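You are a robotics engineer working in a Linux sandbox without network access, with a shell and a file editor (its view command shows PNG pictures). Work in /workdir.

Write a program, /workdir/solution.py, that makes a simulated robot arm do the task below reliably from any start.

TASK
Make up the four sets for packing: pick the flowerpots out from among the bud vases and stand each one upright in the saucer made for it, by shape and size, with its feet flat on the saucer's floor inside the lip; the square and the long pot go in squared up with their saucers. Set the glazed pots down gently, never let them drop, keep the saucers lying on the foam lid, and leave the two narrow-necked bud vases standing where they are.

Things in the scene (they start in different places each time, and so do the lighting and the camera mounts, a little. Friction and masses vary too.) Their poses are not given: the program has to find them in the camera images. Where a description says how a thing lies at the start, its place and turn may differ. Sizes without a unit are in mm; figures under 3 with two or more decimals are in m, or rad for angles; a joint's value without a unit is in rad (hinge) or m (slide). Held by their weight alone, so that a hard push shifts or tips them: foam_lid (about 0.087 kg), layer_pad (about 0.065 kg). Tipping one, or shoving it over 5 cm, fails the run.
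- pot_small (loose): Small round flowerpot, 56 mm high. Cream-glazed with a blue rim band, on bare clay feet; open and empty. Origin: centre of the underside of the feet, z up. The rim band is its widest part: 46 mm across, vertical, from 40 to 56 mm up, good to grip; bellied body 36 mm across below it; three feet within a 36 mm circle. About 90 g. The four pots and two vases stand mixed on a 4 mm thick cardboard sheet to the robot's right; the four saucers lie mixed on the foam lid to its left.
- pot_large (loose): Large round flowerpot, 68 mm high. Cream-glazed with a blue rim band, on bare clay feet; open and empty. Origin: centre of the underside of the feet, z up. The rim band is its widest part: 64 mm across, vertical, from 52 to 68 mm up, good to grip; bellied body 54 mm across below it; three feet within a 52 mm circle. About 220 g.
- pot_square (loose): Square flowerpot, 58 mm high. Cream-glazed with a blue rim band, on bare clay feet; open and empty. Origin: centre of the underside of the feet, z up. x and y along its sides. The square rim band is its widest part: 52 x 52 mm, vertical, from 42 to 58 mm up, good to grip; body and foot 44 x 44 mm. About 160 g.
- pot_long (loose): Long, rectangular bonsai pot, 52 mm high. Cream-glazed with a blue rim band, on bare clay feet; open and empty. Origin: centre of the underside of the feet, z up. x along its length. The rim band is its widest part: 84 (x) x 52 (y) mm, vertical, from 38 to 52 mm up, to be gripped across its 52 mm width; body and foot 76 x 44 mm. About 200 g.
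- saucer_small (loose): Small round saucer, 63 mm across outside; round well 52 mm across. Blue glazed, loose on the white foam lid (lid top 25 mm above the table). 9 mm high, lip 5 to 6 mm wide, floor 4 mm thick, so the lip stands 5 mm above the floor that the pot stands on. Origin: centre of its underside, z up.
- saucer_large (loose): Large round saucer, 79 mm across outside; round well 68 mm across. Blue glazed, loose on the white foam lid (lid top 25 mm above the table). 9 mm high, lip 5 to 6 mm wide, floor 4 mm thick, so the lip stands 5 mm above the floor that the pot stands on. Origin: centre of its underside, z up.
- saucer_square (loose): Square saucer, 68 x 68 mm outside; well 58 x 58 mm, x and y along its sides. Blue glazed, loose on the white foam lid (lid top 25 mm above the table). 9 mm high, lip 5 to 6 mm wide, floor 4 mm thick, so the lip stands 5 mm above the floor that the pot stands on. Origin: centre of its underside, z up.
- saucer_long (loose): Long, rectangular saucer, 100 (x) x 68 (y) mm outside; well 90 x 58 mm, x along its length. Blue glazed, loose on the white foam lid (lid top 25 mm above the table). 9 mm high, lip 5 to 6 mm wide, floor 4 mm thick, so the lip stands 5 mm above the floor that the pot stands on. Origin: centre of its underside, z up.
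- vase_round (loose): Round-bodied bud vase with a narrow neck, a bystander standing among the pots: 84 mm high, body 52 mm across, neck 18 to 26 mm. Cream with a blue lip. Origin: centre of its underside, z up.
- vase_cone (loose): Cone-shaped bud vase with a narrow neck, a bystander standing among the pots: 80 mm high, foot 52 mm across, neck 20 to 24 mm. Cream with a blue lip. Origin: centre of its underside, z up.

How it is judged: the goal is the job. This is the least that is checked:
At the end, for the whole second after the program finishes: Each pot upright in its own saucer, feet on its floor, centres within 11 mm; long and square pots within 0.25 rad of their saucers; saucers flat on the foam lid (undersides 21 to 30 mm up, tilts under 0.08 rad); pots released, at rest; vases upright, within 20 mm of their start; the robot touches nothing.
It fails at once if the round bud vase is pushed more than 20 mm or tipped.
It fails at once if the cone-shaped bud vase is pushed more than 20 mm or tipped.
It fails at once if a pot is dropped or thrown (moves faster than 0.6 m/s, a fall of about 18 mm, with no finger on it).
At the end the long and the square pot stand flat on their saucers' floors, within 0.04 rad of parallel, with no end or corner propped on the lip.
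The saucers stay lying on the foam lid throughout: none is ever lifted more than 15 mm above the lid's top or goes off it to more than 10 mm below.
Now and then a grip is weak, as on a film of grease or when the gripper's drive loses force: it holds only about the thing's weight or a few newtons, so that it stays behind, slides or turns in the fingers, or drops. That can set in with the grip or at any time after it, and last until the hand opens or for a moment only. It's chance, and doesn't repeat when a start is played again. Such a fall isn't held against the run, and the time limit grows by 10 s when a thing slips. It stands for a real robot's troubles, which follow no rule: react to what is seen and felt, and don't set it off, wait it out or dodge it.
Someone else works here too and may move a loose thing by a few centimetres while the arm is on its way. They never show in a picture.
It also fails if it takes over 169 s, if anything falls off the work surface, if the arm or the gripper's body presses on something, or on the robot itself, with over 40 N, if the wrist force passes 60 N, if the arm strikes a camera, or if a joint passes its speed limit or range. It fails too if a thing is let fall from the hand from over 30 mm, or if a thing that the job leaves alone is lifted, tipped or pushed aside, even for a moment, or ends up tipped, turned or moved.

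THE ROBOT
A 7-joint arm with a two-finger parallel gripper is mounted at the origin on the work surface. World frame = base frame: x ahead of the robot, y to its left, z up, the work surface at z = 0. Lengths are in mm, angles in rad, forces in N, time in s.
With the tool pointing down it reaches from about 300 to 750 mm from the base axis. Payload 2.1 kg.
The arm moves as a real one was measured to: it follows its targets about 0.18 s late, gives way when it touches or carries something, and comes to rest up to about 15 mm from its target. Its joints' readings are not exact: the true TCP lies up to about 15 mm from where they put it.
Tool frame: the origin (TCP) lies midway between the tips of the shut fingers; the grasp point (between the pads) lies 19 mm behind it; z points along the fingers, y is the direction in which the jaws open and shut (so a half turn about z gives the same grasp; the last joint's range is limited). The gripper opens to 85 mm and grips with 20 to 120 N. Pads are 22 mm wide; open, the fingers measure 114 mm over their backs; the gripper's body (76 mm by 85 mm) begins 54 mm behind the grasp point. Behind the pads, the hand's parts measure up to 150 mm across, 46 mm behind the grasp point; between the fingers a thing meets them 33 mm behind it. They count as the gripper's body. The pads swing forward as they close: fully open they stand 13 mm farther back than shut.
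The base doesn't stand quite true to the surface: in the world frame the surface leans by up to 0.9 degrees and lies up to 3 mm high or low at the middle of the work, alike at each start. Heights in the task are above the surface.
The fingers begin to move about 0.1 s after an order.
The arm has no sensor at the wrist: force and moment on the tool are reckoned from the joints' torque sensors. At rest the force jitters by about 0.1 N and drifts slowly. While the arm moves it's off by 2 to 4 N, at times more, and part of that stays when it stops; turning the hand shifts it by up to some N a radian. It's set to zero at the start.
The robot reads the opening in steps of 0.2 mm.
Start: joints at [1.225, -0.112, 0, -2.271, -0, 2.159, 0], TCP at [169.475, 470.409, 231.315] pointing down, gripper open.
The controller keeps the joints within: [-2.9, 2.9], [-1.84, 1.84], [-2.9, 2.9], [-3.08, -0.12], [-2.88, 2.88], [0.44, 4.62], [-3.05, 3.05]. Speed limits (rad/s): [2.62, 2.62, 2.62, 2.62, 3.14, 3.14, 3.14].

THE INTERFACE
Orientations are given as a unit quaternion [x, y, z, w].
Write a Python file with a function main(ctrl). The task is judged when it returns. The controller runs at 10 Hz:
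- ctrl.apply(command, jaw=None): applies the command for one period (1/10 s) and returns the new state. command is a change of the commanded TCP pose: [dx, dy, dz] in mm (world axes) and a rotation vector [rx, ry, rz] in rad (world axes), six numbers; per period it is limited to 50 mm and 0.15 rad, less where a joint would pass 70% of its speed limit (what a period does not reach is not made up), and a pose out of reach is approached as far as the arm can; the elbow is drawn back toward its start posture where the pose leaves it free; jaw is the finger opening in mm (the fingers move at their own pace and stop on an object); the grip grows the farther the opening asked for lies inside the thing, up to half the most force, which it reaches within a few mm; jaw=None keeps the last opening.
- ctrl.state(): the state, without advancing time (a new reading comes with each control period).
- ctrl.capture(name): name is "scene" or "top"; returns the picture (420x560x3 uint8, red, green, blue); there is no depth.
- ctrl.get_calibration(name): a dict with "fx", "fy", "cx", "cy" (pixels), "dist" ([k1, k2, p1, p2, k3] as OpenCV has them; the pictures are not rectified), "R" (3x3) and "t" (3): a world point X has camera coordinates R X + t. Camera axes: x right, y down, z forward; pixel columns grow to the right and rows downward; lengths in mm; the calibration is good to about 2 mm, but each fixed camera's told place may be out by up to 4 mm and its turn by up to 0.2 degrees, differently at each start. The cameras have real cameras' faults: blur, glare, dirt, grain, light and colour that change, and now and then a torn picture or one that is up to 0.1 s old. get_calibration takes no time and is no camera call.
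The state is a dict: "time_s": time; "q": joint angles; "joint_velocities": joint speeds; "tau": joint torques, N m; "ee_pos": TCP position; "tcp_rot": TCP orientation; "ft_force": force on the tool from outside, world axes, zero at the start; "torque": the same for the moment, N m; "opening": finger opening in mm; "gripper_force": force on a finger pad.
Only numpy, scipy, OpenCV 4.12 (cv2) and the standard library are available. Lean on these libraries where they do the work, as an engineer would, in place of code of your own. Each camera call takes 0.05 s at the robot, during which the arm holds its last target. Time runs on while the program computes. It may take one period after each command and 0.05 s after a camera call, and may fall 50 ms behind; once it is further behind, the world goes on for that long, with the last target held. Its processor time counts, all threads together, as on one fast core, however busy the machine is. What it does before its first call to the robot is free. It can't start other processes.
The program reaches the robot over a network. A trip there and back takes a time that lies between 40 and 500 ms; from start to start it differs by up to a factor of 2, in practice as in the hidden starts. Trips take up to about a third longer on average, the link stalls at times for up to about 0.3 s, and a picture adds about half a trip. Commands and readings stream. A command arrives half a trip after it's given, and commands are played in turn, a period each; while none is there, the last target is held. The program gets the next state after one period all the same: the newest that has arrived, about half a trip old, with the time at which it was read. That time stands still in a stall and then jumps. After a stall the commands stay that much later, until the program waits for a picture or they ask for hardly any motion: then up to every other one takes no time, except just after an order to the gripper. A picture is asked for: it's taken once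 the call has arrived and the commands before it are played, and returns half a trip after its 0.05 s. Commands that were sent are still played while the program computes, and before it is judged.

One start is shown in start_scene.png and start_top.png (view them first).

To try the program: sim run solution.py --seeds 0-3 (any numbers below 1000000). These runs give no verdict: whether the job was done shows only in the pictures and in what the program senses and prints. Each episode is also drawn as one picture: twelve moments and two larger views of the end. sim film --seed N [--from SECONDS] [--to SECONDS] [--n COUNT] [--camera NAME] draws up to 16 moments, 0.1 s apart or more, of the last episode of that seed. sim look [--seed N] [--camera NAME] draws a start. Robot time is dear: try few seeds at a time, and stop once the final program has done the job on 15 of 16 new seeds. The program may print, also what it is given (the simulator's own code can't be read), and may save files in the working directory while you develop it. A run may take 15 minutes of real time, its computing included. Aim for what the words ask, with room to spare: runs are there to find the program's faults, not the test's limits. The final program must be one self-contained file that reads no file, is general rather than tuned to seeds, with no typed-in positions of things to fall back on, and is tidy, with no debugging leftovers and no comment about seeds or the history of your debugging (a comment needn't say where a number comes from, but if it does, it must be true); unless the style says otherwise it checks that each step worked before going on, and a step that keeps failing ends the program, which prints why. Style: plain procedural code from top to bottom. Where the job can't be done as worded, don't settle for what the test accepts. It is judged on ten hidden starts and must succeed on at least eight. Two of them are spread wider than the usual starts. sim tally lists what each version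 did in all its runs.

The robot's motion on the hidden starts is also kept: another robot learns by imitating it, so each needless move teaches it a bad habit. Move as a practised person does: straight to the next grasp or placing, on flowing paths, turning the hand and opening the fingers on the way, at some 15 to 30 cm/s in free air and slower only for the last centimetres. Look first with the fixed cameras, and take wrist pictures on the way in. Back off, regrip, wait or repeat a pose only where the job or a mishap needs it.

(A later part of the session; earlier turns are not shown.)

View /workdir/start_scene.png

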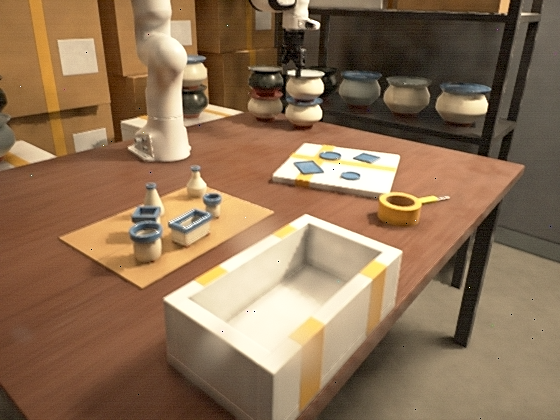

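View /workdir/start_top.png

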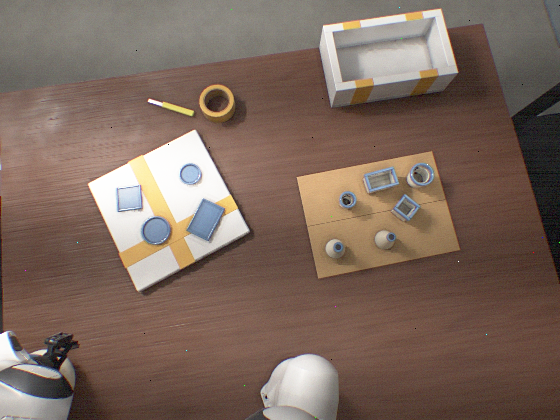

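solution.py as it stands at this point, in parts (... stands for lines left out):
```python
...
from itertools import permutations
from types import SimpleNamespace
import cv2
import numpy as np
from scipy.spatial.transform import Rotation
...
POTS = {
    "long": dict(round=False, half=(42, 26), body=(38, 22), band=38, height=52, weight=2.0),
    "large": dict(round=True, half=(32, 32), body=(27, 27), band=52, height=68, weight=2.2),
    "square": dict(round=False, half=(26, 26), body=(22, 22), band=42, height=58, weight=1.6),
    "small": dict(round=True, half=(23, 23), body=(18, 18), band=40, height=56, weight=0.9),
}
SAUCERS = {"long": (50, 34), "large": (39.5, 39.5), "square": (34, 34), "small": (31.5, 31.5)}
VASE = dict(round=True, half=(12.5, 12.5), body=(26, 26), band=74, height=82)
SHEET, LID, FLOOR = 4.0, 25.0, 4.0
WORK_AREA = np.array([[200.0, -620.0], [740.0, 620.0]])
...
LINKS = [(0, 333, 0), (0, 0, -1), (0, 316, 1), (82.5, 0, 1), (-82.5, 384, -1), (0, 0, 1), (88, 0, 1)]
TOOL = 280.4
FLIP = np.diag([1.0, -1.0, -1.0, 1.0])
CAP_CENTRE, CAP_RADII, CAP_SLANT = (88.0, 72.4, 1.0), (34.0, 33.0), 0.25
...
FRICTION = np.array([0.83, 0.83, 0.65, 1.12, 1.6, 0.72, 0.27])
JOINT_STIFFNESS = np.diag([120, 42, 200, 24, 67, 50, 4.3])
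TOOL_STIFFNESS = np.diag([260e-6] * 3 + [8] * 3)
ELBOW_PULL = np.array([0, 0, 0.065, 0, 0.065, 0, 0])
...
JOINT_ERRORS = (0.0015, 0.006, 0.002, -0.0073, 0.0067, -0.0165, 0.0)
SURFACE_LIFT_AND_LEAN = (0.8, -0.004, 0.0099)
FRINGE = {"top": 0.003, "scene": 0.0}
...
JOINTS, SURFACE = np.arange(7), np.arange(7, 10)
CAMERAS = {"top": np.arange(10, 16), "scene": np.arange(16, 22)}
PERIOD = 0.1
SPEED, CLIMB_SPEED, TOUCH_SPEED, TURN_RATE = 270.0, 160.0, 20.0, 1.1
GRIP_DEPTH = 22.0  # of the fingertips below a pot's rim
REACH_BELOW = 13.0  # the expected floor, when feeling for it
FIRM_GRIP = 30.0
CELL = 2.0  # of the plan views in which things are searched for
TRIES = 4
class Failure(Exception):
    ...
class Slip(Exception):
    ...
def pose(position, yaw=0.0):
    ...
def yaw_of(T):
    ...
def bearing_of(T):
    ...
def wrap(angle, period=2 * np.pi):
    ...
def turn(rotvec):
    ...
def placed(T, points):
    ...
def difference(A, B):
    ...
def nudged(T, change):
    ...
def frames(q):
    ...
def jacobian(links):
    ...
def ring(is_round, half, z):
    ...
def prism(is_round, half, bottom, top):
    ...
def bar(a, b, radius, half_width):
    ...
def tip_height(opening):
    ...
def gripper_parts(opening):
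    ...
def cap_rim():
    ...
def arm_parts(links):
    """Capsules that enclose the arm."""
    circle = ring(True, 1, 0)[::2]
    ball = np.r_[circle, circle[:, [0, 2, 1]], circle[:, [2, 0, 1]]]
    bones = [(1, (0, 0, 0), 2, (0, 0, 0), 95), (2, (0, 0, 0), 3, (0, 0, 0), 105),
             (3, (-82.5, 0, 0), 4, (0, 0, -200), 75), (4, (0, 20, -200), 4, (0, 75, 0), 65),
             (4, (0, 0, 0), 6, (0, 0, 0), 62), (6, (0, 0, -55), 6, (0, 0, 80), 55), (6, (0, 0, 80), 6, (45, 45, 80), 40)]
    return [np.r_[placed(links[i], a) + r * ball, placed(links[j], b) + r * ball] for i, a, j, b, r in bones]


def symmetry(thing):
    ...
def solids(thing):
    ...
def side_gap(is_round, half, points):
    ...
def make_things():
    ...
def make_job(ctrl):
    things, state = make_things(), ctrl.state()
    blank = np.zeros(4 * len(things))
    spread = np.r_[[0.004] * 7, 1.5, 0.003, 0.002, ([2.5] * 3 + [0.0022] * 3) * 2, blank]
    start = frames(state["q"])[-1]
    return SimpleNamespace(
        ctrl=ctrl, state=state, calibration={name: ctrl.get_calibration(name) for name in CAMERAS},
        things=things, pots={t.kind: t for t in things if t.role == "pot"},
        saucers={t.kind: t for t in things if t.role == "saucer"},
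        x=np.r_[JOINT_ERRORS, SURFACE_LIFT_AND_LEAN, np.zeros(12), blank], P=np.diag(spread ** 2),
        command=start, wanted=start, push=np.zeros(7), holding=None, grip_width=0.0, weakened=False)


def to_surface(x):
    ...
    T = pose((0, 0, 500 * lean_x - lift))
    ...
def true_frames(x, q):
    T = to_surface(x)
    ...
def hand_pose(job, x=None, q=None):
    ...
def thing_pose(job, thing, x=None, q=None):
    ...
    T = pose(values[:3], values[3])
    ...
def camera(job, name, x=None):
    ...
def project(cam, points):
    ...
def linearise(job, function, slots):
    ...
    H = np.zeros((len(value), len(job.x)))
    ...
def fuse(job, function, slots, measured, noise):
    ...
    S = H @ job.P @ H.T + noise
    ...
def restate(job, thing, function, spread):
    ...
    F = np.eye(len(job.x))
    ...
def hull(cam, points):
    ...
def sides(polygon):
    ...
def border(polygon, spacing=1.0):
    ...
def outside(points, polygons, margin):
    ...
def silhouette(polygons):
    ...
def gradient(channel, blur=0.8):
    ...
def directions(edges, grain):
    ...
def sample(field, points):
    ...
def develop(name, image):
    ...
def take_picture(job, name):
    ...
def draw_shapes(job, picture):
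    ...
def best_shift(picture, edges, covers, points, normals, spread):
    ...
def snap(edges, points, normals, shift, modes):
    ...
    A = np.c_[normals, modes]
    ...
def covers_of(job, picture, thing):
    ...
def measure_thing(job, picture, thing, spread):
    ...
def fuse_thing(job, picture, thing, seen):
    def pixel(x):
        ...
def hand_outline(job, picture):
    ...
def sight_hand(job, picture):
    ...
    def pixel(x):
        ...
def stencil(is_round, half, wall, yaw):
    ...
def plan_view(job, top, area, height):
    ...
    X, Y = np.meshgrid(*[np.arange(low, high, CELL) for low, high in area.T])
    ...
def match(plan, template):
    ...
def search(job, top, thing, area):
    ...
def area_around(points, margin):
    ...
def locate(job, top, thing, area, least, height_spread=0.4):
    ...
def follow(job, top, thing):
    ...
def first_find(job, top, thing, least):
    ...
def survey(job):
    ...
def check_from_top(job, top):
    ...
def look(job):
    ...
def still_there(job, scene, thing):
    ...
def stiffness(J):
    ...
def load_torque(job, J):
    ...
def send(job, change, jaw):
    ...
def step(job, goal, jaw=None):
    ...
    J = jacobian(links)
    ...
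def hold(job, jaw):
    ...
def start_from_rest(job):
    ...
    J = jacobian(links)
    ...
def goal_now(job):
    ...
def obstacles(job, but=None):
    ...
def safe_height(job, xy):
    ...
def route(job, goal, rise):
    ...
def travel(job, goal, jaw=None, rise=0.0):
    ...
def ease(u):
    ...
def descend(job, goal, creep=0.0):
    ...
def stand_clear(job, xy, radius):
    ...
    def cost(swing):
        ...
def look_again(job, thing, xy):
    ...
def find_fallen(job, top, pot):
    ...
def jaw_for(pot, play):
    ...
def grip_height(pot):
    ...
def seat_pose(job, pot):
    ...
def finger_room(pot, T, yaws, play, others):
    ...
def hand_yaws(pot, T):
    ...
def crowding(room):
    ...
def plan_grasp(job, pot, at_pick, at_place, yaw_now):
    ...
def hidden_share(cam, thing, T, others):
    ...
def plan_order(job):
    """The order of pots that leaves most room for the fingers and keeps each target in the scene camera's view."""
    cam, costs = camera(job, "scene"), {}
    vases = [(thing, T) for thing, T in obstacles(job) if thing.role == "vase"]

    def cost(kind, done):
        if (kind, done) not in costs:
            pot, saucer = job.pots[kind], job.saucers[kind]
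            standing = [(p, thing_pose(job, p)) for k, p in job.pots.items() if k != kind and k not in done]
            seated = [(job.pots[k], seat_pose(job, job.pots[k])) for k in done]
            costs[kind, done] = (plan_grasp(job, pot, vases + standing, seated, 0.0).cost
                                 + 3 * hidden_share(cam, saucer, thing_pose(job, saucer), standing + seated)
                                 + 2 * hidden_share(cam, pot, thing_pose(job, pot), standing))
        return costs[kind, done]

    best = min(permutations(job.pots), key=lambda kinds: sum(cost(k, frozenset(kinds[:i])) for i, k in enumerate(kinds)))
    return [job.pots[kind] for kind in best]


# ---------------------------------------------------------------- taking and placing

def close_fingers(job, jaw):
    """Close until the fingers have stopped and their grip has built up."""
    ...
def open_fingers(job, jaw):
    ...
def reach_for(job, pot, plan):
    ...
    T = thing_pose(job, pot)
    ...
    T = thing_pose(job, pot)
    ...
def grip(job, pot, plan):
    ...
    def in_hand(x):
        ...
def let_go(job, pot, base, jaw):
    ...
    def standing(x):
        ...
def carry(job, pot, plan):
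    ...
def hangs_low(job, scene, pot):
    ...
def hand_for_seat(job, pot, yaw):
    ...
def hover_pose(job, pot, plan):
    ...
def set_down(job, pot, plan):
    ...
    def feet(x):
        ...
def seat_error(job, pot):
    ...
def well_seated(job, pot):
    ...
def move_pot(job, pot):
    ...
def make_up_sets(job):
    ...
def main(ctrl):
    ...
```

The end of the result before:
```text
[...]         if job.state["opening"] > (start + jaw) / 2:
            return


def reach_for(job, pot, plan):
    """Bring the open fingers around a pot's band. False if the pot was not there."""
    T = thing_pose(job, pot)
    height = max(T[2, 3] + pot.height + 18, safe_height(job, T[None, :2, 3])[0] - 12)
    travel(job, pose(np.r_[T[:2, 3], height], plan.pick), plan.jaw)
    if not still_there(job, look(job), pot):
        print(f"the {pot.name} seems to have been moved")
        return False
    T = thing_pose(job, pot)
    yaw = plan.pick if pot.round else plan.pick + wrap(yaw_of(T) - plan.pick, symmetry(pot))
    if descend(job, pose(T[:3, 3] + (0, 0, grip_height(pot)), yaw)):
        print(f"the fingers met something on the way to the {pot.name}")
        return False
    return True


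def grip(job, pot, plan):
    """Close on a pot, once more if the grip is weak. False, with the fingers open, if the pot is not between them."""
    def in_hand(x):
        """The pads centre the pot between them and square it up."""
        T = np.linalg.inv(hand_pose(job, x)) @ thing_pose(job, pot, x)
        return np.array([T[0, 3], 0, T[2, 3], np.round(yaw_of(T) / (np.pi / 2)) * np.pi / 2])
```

```bash
cd /workdir && sed -n 1000,1160p solution.py; awk 'length>120{print FILENAME": "FNR": "length}' solution.py; python -m pyflakes solution.py 2>&1 | head; ls; ls dev; sim tally | tail -30
```

```text

    width = 2 * pot.half[1]
    for _ in range(2):
        close_fingers(job, width - 14)
        opening, force = job.state["opening"], job.state["gripper_force"]
        on_band = abs(opening - (width - 1)) < 4
        if on_band and force > FIRM_GRIP:
            restate(job, pot, in_hand, (0.8, 0.4, 0.7, 0.004))
            pot.held, pot.seated = True, False
            job.holding, job.grip_width, job.weakened = pot, opening, False
            return True
        print(f"no firm grip on the {pot.name}: {opening:.0f} mm, {force:.0f} N")
        open_fingers(job, plan.jaw)
        if not on_band:
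            break
    return False


def let_go(job, pot, base, jaw):
    """Stop pressing the held pot on what it stands on, and open the fingers."""
    def standing(x):
        T = thing_pose(job, pot, x)
        return np.r_[T[:2, 3], base, yaw_of(T)]

    start_from_rest(job)
    job.holding, job.push = None, np.zeros(7)
    step(job, hand_pose(job))
    hold(job, jaw)
    restate(job, pot, standing, (1.0, 1.0, 0.4, 0.01))
    pot.held, pot.base = False, base
    open_fingers(job, jaw)


def carry(job, pot, plan):
    """Lift a gripped pot over to its saucer. If the grip fails at once, leave it standing and return False."""
    start = hand_pose(job)
    for i, row in enumerate(route(job, hover_pose(job, pot, plan), rise=42)):
        step(job, pose(row[:3], row[3]))
        if job.weakened and i < 4:
            print(f"the grip on the {pot.name} is weak")
            for _ in range(7):
                step(job, start @ pose((0, 0, -1)))
            let_go(job, pot, pot.base, plan.jaw)
            return False
    return True


def hangs_low(job, scene, pot):
    """Whether the held pot may have slid down in the fingers."""
    seen = measure_thing(job, scene, pot, (0.6, 0.9))
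    return job.weakened or bool(seen and seen.score > 0.75 and seen.shift[1] > 1.1)


def hand_for_seat(job, pot, yaw):
    """The hand's pose, near a yaw, that stands the held pot in the middle of its saucer, squared up."""
    seat, inside = seat_pose(job, pot), job.x[pot.slots]
    if not pot.round:
        yaw += wrap(yaw_of(seat) - inside[3] - yaw, symmetry(pot))
    return pose(seat[:3, 3], yaw) @ pose(-inside[:3])


def hover_pose(job, pot, plan):
    return hand_for_seat(job, pot, plan.place) @ pose((0, 0, 30))


def set_down(job, pot, plan):
    """From above its saucer, lower the held pot until its feet are felt on the floor, and let go."""
    def feet(x):
        return thing_pose(job, pot, x)[2:3, 3]

    saucer, slots = job.saucers[pot.kind], np.r_[JOINTS, SURFACE, pot.slots]
    stopped_at = np.full(2, np.inf)
    for _ in range(TRIES):
        scene = look(job)
        if still_there(job, scene, saucer):
            H = linearise(job, feet, slots)[1]
            low = hangs_low(job, scene, pot) or H @ job.P @ H.T > 3.0 ** 2
            descend(job, hand_for_seat(job, pot, plan.place), creep=18 if low else 9)
            proud, here = feet(job.x)[0] - LID - FLOOR, hand_pose(job)[:2, 3]
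            # A stop at the lip's height is taken for the lip, unless the pot is known to hang low
            # or it stops there again after a second look at the saucer.
            if not 3.2 < proud < 8.5 or low or job.weakened or np.linalg.norm(here - stopped_at) < 4:
                pot.felt_floor = abs(proud) < 3.2
                if pot.felt_floor and not (low or job.weakened):
                    fuse(job, feet, slots, LID + FLOOR, np.eye(1) * 0.7 ** 2)
                let_go(job, pot, LID + FLOOR, jaw_for(pot, 18))
                pot.seated = True
                return
            print(f"the {pot.name} stopped {proud:.0f} mm above its saucer's floor")
            stopped_at = here
        else:
            print(f"the {saucer.name} seems to have been moved")
        look_again(job, saucer, job.x[saucer.slots[:2]])
        travel(job, hover_pose(job, pot, plan))
    raise Failure(f"cannot seat the {pot.name}")


def seat_error(job, pot):
    """How far a pot stands from the middle of its saucer, and how far it is turned from square."""
    offset = np.linalg.inv(seat_pose(job, pot)) @ thing_pose(job, pot)
    return np.hypot(*offset[:2, 3]), 0.0 if pot.round else abs(wrap(yaw_of(offset), symmetry(pot)))


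def well_seated(job, pot):
    """The wells leave 7 mm of play. Less is allowed unless the floor was felt at its proper height."""
    off_centre, askew = seat_error(job, pot)
    return pot.seated and off_centre < (6.5 if pot.felt_floor else 4.0) and askew < 0.04


def move_pot(job, pot):
    """One try at getting a pot into its saucer. After a mishap the pot is found again for the next try."""
    others = obstacles(job, but=pot)
    plan = plan_grasp(job, pot, others, others, yaw_of(goal_now(job)))
    try:
        if reach_for(job, pot, plan):
            for _ in range(TRIES):
                if not grip(job, pot, plan):
                    break
                if carry(job, pot, plan):
                    set_down(job, pot, plan)
                    return
        look_again(job, pot, job.x[pot.slots[:2]])
    except Slip:
        print(f"the {pot.name} slipped out of the fingers")
        pot.held, pot.lost, job.holding = False, True, None
        look_again(job, pot, hand_pose(job)[:2, 3])


def make_up_sets(job):
    survey(job)
    order = plan_order(job)
    tries = dict.fromkeys(job.pots, 0)
    while True:
        waiting = [pot for pot in order if not well_seated(job, pot)]
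        unchecked = [pot for pot in order if not pot.views["top"] and not pot.confirmed]
        if waiting:
            pot = waiting[0]
            tries[pot.kind] += 1
            if tries[pot.kind] > TRIES + 1:
                raise Failure(f"cannot get the {pot.name} into its saucer")
            move_pot(job, pot)
        elif unchecked:
            look_again(job, unchecked[-1], job.x[unchecked[-1].slots[:2]])
        else:
            return


def main(ctrl):
    job = make_job(ctrl)
    try:
        make_up_sets(job)
    except Failure as reason:
        print(f"stopped: {reason}")
        return
    for pot in job.pots.values():
        off_centre, askew = seat_error(job, pot)
        print(f"the {pot.name} stands in its saucer, {off_centre:.1f} mm off centre"
              + ("" if pot.round else f" and {askew:.3f} rad from square"))
solution.py: 174: 121
solution.py: 949: 121
data
dev
pics
solution.py
start_scene.png
start_top.png
batch.py
csim.py
dry.py
extract.py
feat.py
gfit.py
id2.py
id3.py
id4.py
id5.py
ident.py
inject_drop.py
inject_move.py
inject_prior.py
k.py
looks.py
probe0.py
probe1.py
run.py
show.py
solution_v1.py
stat.py
t1.py
t2.py
trace.py
v.py
vis.py
version 1, dev/probe0.py: 2 runs, on seeds 0-1; peak wrist force 0 N, highest fall 0 mm, largest shift of a thing to be left alone 0 mm
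version 2, dev/probe1.py: 1 runs, on seeds 1; peak wrist force 1 N, highest fall 0 mm, largest shift of a thing to be left alone 0 mm
version 3, dev/probe0.py: 10 runs, on seeds 2-11; peak wrist force 0 N, highest fall 0 mm, largest shift of a thing to be left alone 0 mm
version 4, dev/run.py: 1 runs, on seeds 7; peak wrist force 12 N, highest fall 0 mm, largest shift of a thing to be left alone 0 mm
version 5, dev/run.py: 1 runs, on seeds 7; peak wrist force 22 N, highest fall 0 mm, largest shift of a thing to be left alone 0 mm
version 6, dev/run.py: 6 runs, on seeds 1-6; peak wrist force 14 N, highest fall 0 mm, largest shift of a thing to be left alone 0 mm
version 7, dev/run.py: 14 runs, on seeds 8-21; peak wrist force 13 N, highest fall 1 mm, largest shift of a thing to be left alone 0 mm
version 8, dev/run.py: 6 runs, on seeds 22-27; peak wrist force 15 N, highest fall 46 mm, largest shift of a thing to be left alone 11 mm
The program as it stands hasn't run.
```

```bash
cd /workdir && python - <<'E'
s=open('solution.py').read()
old='''             (4, (0, 0, 0), 6, (0, 0, 0), 62), (6, (0, 0, -55), 6, (0, 0, 80), 55), (6, (0, 0, 80), 6, (45, 45, 80), 40)]'''
new='''             (4, (0, 0, 0), 6, (0, 0, 0), 62), (6, (0, 0, -55), 6, (0, 0, 80), 55),
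             (6, (0, 0, 80), 6, (45, 45, 80), 40)]'''
assert old in s; s=s.replace(old,new)
old='''    best = min(permutations(job.pots), key=lambda kinds: sum(cost(k, frozenset(kinds[:i])) for i, k in enumerate(kinds)))
    return [job.pots[kind] for kind in best]
'''
new='''    def total(kinds):
        return sum(cost(kind, frozenset(kinds[:i])) for i, kind in enumerate(kinds))

    return [job.pots[kind] for kind in min(permutations(job.pots), key=total)]
'''
assert old in s; s=s.replace(old,new)
old='np.r_[[0.004] * 7,'; assert old in s; s=s.replace(old,'np.r_[[0.005] * 7,')
open('solution.py','w').write(s)
E
awk 'length>120{print FNR": "length}' solution.py; python -m pyflakes solution.py; time sim run solution.py --seeds 100-103
```

```text
seed 100: ran (53.33 s, 1.05 s of it while the program computed)
  peaks (forces smoothed over 0.04 s; joint_speed as a share of its limit): {'wrist_N': 9.4, 'joint_speed': 0.33}
  printed:
    the grip on the small pot is weak
    the long pot stands in its saucer, 3.1 mm off centre and 0.009 rad from square
    the large pot stands in its saucer, 0.3 mm off centre
    the square pot stands in its saucer, 1.9 mm off centre and 0.014 rad from square
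    the small pot stands in its saucer, 2.8 mm off centre
seed 101: ran (53.03 s, 0.98 s of it while the program computed)
  peaks (forces smoothed over 0.04 s; joint_speed as a share of its limit): {'wrist_N': 12.98, 'joint_speed': 0.24}
  printed:
    the grip on the square pot is weak
    the long pot stands in its saucer, 1.8 mm off centre and 0.001 rad from square
    the large pot stands in its saucer, 1.3 mm off centre
    the square pot stands in its saucer, 1.7 mm off centre and 0.004 rad from square
    the small pot stands in its saucer, 1.9 mm off centre
seed 102: ran (57.6 s, 1.86 s of it while the program computed)
  peaks (forces smoothed over 0.04 s; joint_speed as a share of its limit): {'wrist_N': 10.26, 'joint_speed': 0.29}
  printed:
    the grip on the long pot is weak
    the long pot stands in its saucer, 2.1 mm off centre and 0.000 rad from square
    the large pot stands in its saucer, 1.4 mm off centre
    the square pot stands in its saucer, 2.2 mm off centre and 0.005 rad from square
    the small pot stands in its saucer, 1.0 mm off centre
seed 103: ran (63.51 s, 2.08 s of it while the program computed)
  peaks (forces smoothed over 0.04 s; joint_speed as a share of its limit): {'wrist_N': 11.95, 'joint_speed': 0.37}
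  printed:
    the long saucer seems to have been moved
    the small saucer seems to have been moved
    the long pot stands in its saucer, 0.9 mm off centre and 0.003 rad from square
    the large pot stands in its saucer, 1.2 mm off centre
    the square pot stands in its saucer, 2.0 mm off centre and 0.008 rad from square
    the small pot stands in its saucer, 1.2 mm off centre
seed 100 drawn, picture: /workdir/pics/film_45_100.png
seed 101 drawn, picture: /workdir/pics/film_45_101.png
seed 102 drawn, picture: /workdir/pics/film_45_102.png
seed 103 drawn, picture: /workdir/pics/film_45_103.png
4 run

real	2m47.933s
user	0m0.064s
sys	0m0.005s
```

View /workdir/pics/film_45_100.png

View /workdir/pics/film_45_103.png

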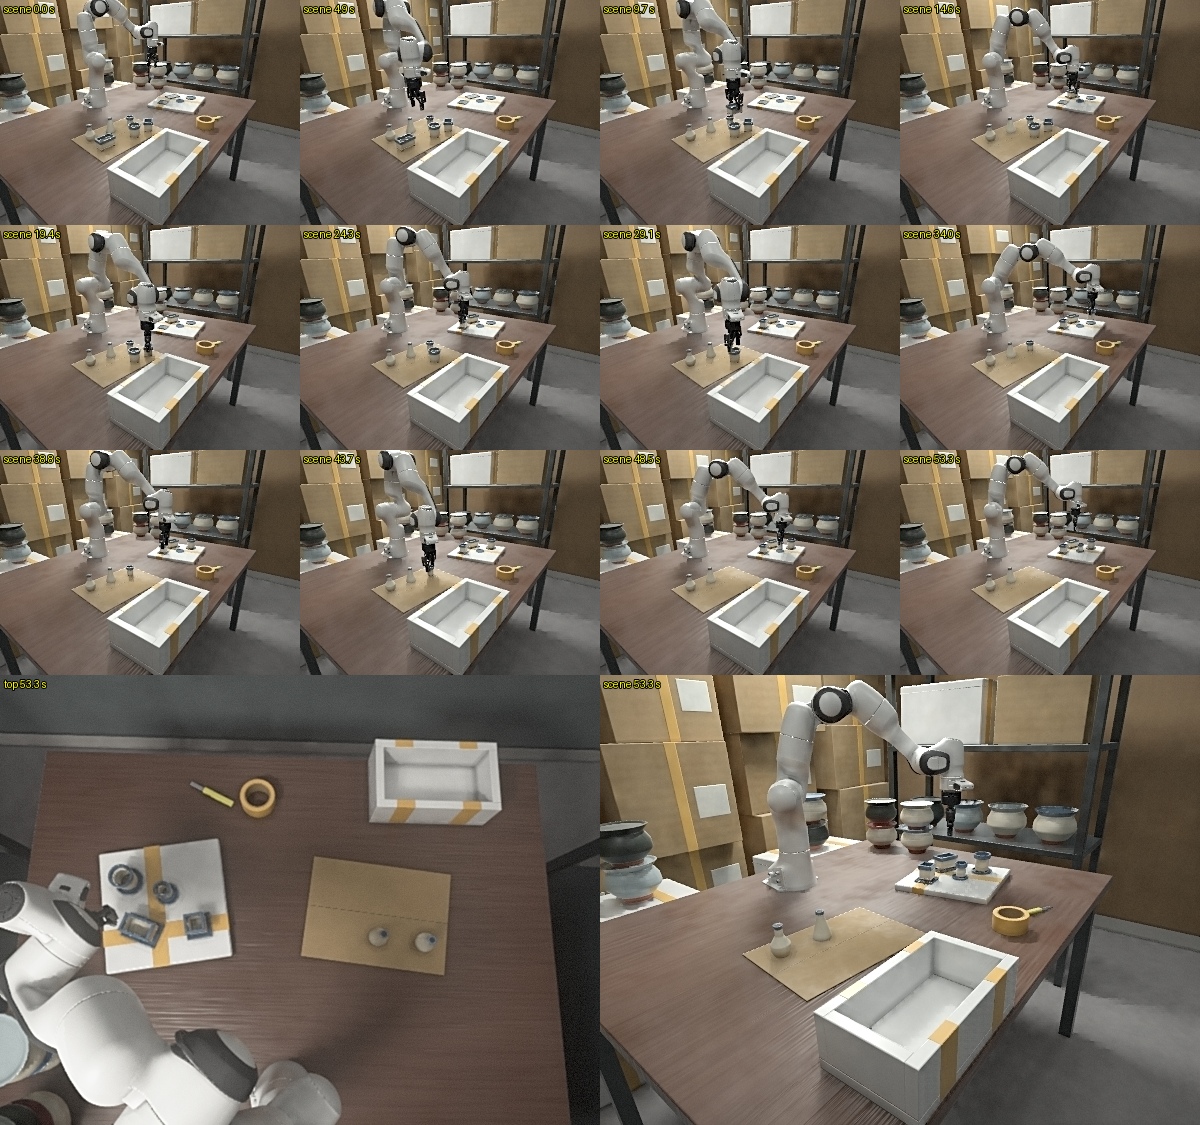

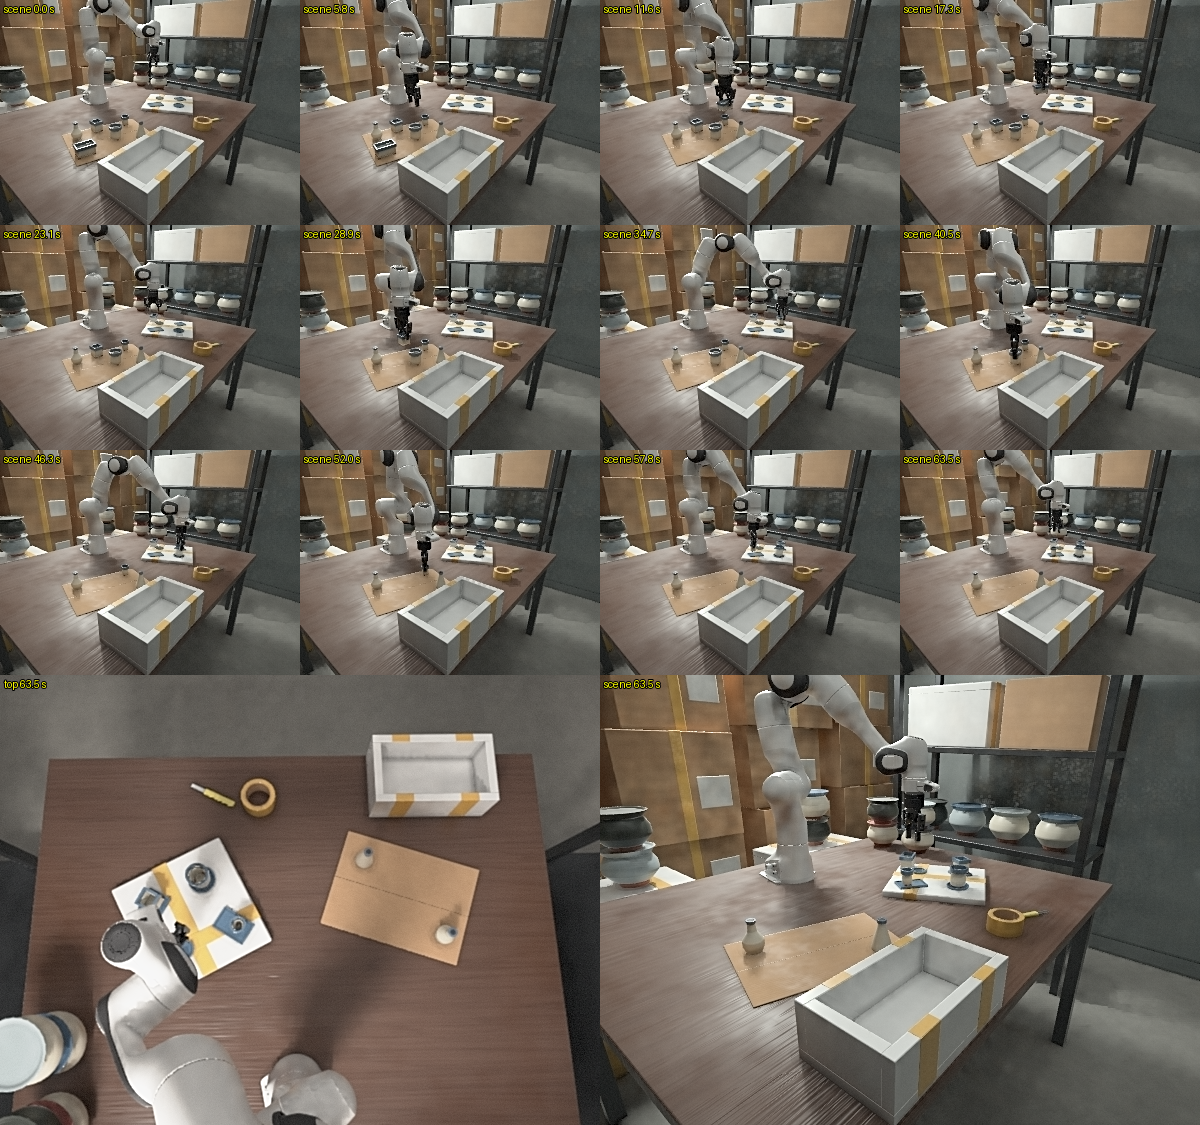

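```bash
cd /workdir && sim look --seed 103 --camera top; sim film --seed 103 --from 10 --to 24 --n 8 --camera top; cat dev/dry.py; cat dev/looks.py; cat dev/run.py
```

View /workdir/pics/film_45_101.png

View /workdir/pics/film_45_102.png

```text
picture: /workdir/pics/look_2.png
picture: /workdir/pics/part_1_103.png
# offline smoke test: recorded start pictures, ideal arm
import sys,pickle,glob,time;sys.path.insert(0,'.')
from solution import *
np.set_printoptions(linewidth=200,suppress=True,precision=3)
XS=[]
for k,f in enumerate(sorted(glob.glob('data/look_*.pkl'))):
    d=pickle.load(open(f,'rb'))
    class C:
        n=0
        def state(s): return dict(q=np.array([1.225,-.11235,0,-2.27,0,2.159,0]),ee_pos=np.zeros(3),opening=85.4,joint_velocities=np.zeros(7))
        def capture(s,n): s.n+=1;return d[n][(s.n-1)%2]
        def get_calibration(s,n): return d[n+'_cal']
        def note(s,*a):
            if a[0]=='search':print('%.2f'%a[2],end=' ')
            if str(k) in sys.argv[1:]: print(*a)
    job=make_job(C());t=time.process_time()
    try: survey(job)
    except Failure as e: print(k,e);continue
    t1=time.process_time();o=plan_order(job)
    print(k,[p.kind for p in o],'%.2f %.2f'%(t1-t,time.process_time()-t1),job.x[SURFACE],'maxx',max(job.x[p.slots[0]] for p in job.things).round(),len(route(job,pose(np.r_[job.x[o[0].slots[:2]],90]),0)))
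import sys,pickle,glob;sys.path.insert(0,'.')
from solution import *
import solution as S
np.set_printoptions(linewidth=200,suppress=True,precision=3)
class Q:
    def note(s,*a):pass
def looks(f):
    L=pickle.load(open(f,'rb'));out=[]
    for i,e in enumerate(L):
        if e[0]=='note' and e[1]=='job':
            job=SimpleNamespace(**e[2],ctrl=Q());pics={}
            for j in range(i+1,i+8):
                if j<len(L) and L[j][0]=='capture':
                    p=develop(L[j][1],L[j][2]);s=L[j+1][1];p.q,p.opening,p.blur,p.image,p.t=s['q'],s['opening'],0,L[j][2],s['time_s'];pics.setdefault(L[j][1],p)
            out.append((job,pics))
    return out
def crop(im,u,h,z,polys=(),pts=()):
    x0,y0=np.round(u).astype(int)-h
    im=cv2.copyMakeBorder(im,200,200,200,200,0)[y0+200:y0+200+2*h,x0+200:x0+200+2*h]
    im=cv2.resize(im,None,fx=z,fy=z,interpolation=cv2.INTER_CUBIC)
    for P in polys: cv2.polylines(im,[np.round(((P-[x0,y0]+.5)*z-.5)*16).astype(np.int32)],True,(255,0,0),1,cv2.LINE_AA,4)
    for p in pts: cv2.circle(im,tuple(np.round((p-[x0,y0]+.5)*z-.5).astype(int)),1,(255,0,0),-1)
    return im
def sheet(ims,n,f='pics/b.png'):
    ims=ims+[ims[0]*0]*(-len(ims)%n)
    cv2.imwrite(f,np.vstack([np.hstack(ims[i:i+n]) for i in range(0,len(ims),n)])[:,:,::-1])
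if __name__=='__main__':
    ims=[]
    for f in sorted(glob.glob('data/run_*'))[-4:]:
        for job,p in looks(f):
            if job.holding:
                sc=p['scene'];sight_hand(job,p['top']);draw_shapes(job,sc);cam=view(job,'scene')
                ims.append(crop(sc.image,project(cam,thing_pose(job,job.holding,q=sc.q)[:3,3]+(0,0,25)),27,8,sc.shapes[job.holding.name]+sc.shapes[job.saucers[job.holding.kind].name]))
    sheet(ims,4)
import pickle,time,traceback,copy,os
import numpy as np
ns={'__name__':'sol'}
exec(compile(open('/workdir/solution.py').read(),'solution.py','exec'),ns)
class Rec:
    def __init__(s,c): s.c=c;s.log=[]
    def apply(s,cmd,jaw=None):
        r=s.c.apply(cmd,jaw);s.log.append(('apply',np.array(cmd),jaw,r));return r
    def state(s):
        r=s.c.state();s.log.append(('state',r));return r
    def capture(s,n):
        r=s.c.capture(n);s.log.append(('capture',n,r));return r
    def get_calibration(s,n):
        r=s.c.get_calibration(n);s.log.append(('cal',n,r));return r
    def note(s,*a): s.log.append(('note',)+a)
def main(ctrl):
    r=Rec(ctrl)
    ns['print']=lambda *a:(print('[%.1f]'%ctrl.state()['time_s'],*a),r.note('print',*map(str,a)))
    def wrap(name,pre=None,post=None):
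        f=ns[name]
        def g(*a,**k):
            if pre: pre(*a,**k)
            v=f(*a,**k)
            if post: post(v,*a,**k)
            return v
        ns[name]=g
    snap=lambda job,*a:r.note('job',copy.deepcopy({k:v for k,v in vars(job).items() if k!='ctrl'}))
    wrap('look',snap);wrap('stand_clear',None,lambda v,job,*a:snap(job))
    wrap('measure_thing',None,lambda v,job,p,t,sp:r.note('meas',p.name,t.name,tuple(sp),v and np.r_[v.score,v.share,v.shift].round(2)))
    wrap('search',None,lambda v,job,p,t,*a:r.note('search',t.name,*v))
    wrap('reach_for',lambda job,pot,plan:r.note('plan',pot.name,plan))
    wrap('close_fingers',None,lambda v,*a:r.note('close'))
    wrap('descend',None,lambda v,job,goal,creep=0:r.note('touch' if creep else 'down',v,creep,ns['difference'](goal,ns['hand_pose'](job))))
    def pf(job,fn,sl,m,noise):
        if len(m.shape if hasattr(m,'shape') else ())==1 and 0 in sl and len(sl)==16: r.note('hand','top' if 10 in sl else 'scene',m-fn(job.x))
    wrap('fuse',pf)
    if os.path.exists('/workdir/dev/inject.py'): exec(open('/workdir/dev/inject.py').read(),dict(ns=ns,wrap=wrap,r=r,np=np))
    try: ns['main'](r)
    except Exception: print(traceback.format_exc())
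    f='/workdir/data/run_%d.pkl'%int(time.time()*1000);print(f)
    pickle.dump(r.log,open(f,'wb'))
```

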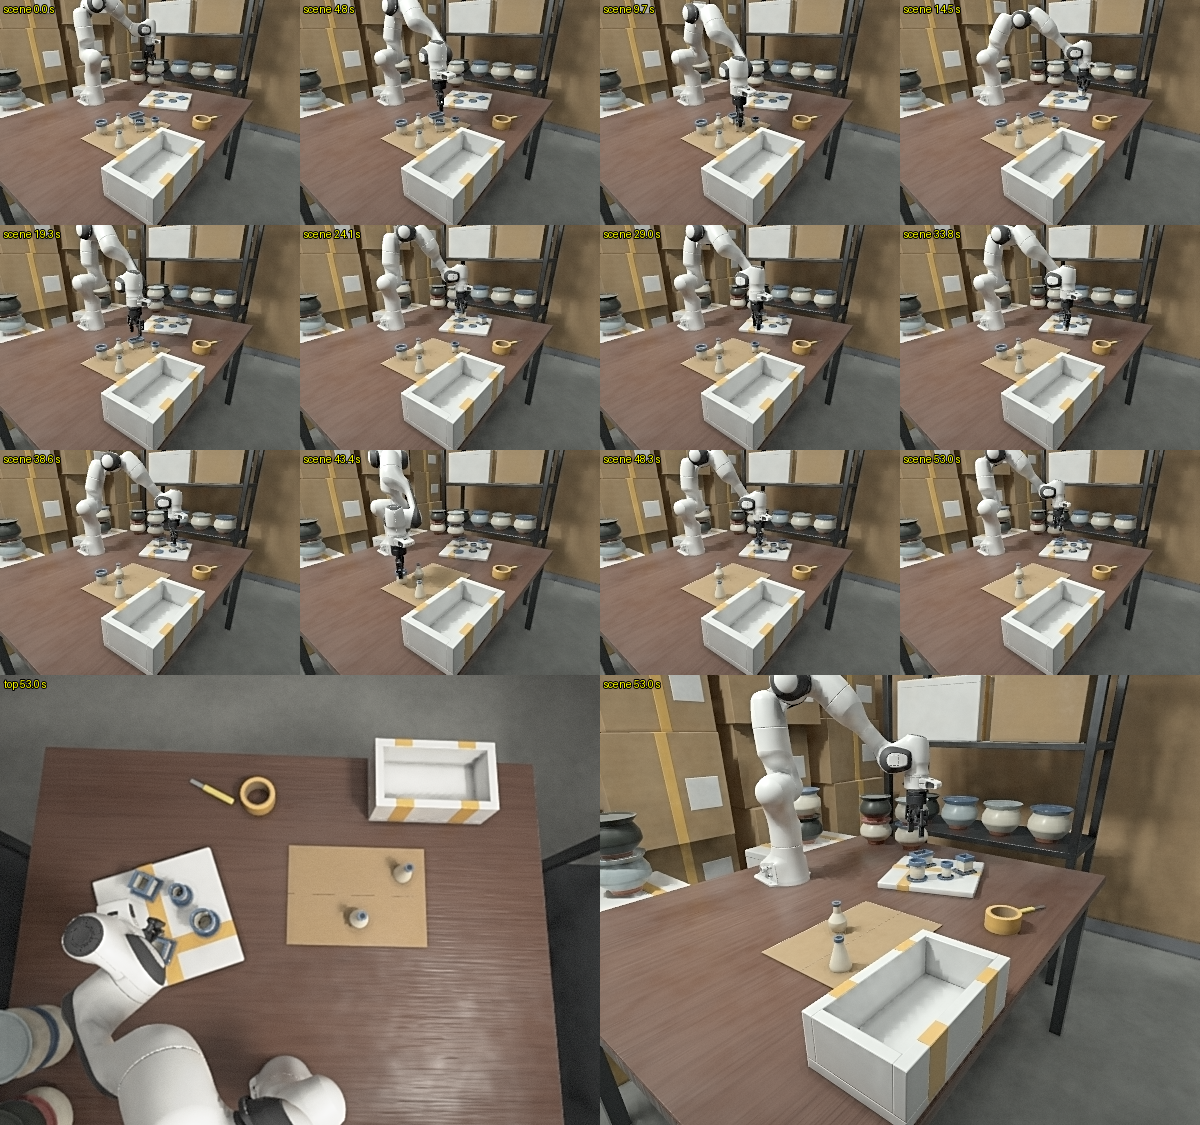

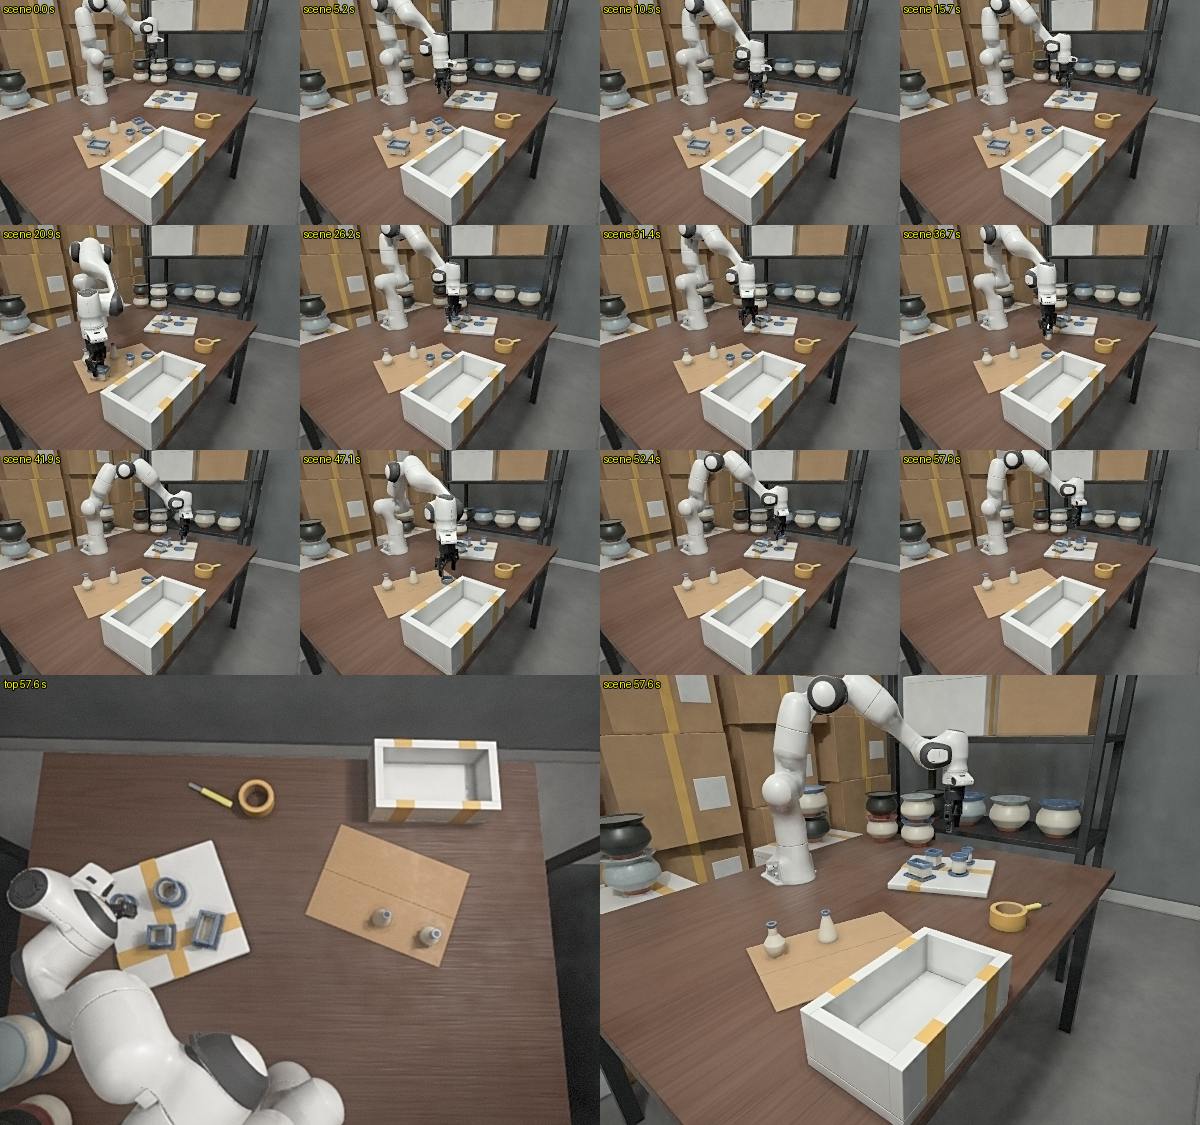

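View /workdir/pics/look_2.png

View /workdir/pics/part_1_103.png

```bash
cd /workdir && cat dev/probe0.py; sim --help 2>&1 | head -30; ls data | wc -l; python -c "
import cv2;print(cv2.imread('pics/look_2.png').shape)"
```

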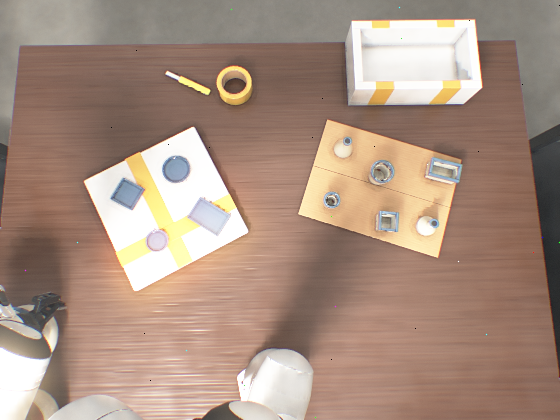

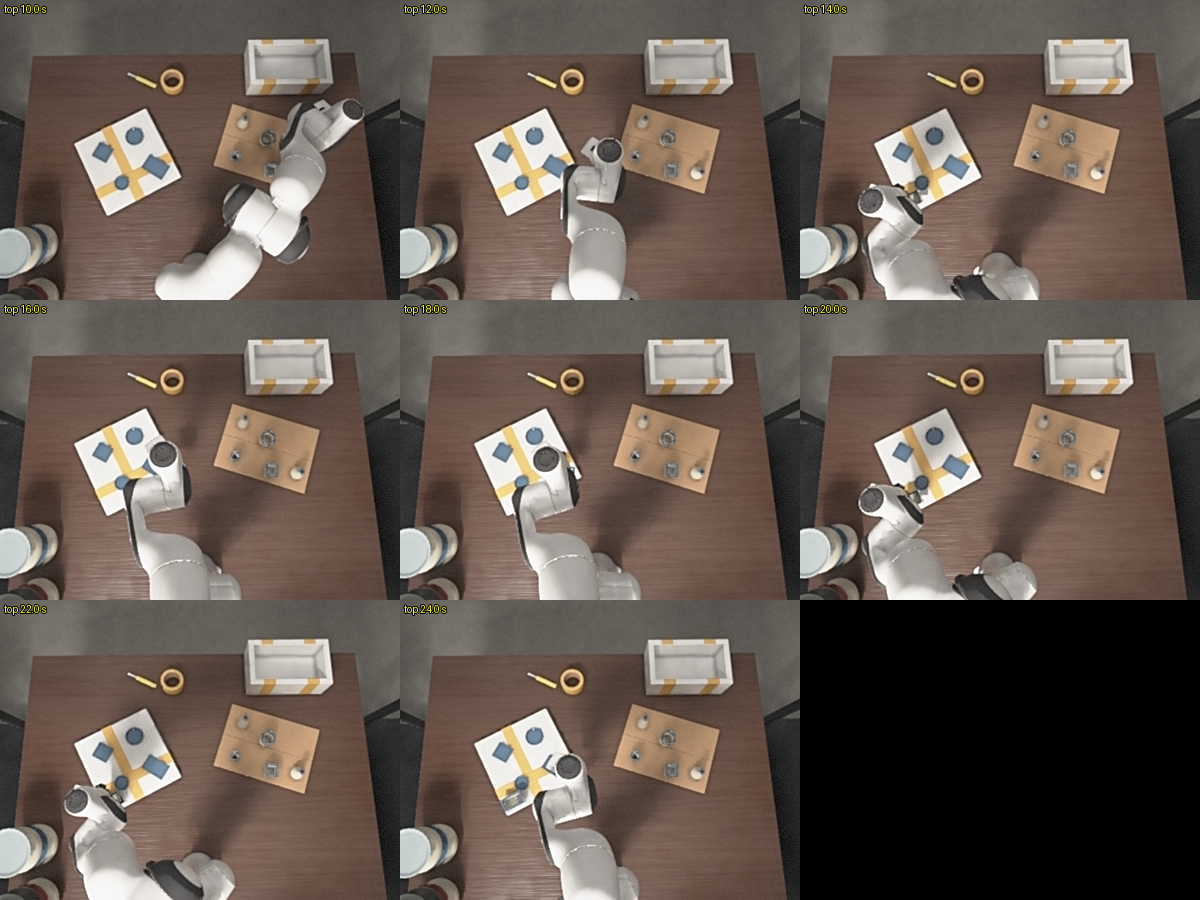

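```text
import numpy as np, cv2, pickle, time
def main(ctrl):
    out={}
    for n in ("top","scene"):
        out[n+"_cal"]=ctrl.get_calibration(n)
        out[n]=[ctrl.capture(n) for i in range(2)]
    out['s']=ctrl.state()
    print(out['s']['time_s'])
    pickle.dump(out,open("/workdir/data/look_%d.pkl"%int(time.time()*1000),"wb"))
usage: sim [-h] {run,look,film,tally} ...

positional arguments:
  {run,look,film,tally}

options:
  -h, --help            show this help message and exit
44
(420, 560, 3)
```

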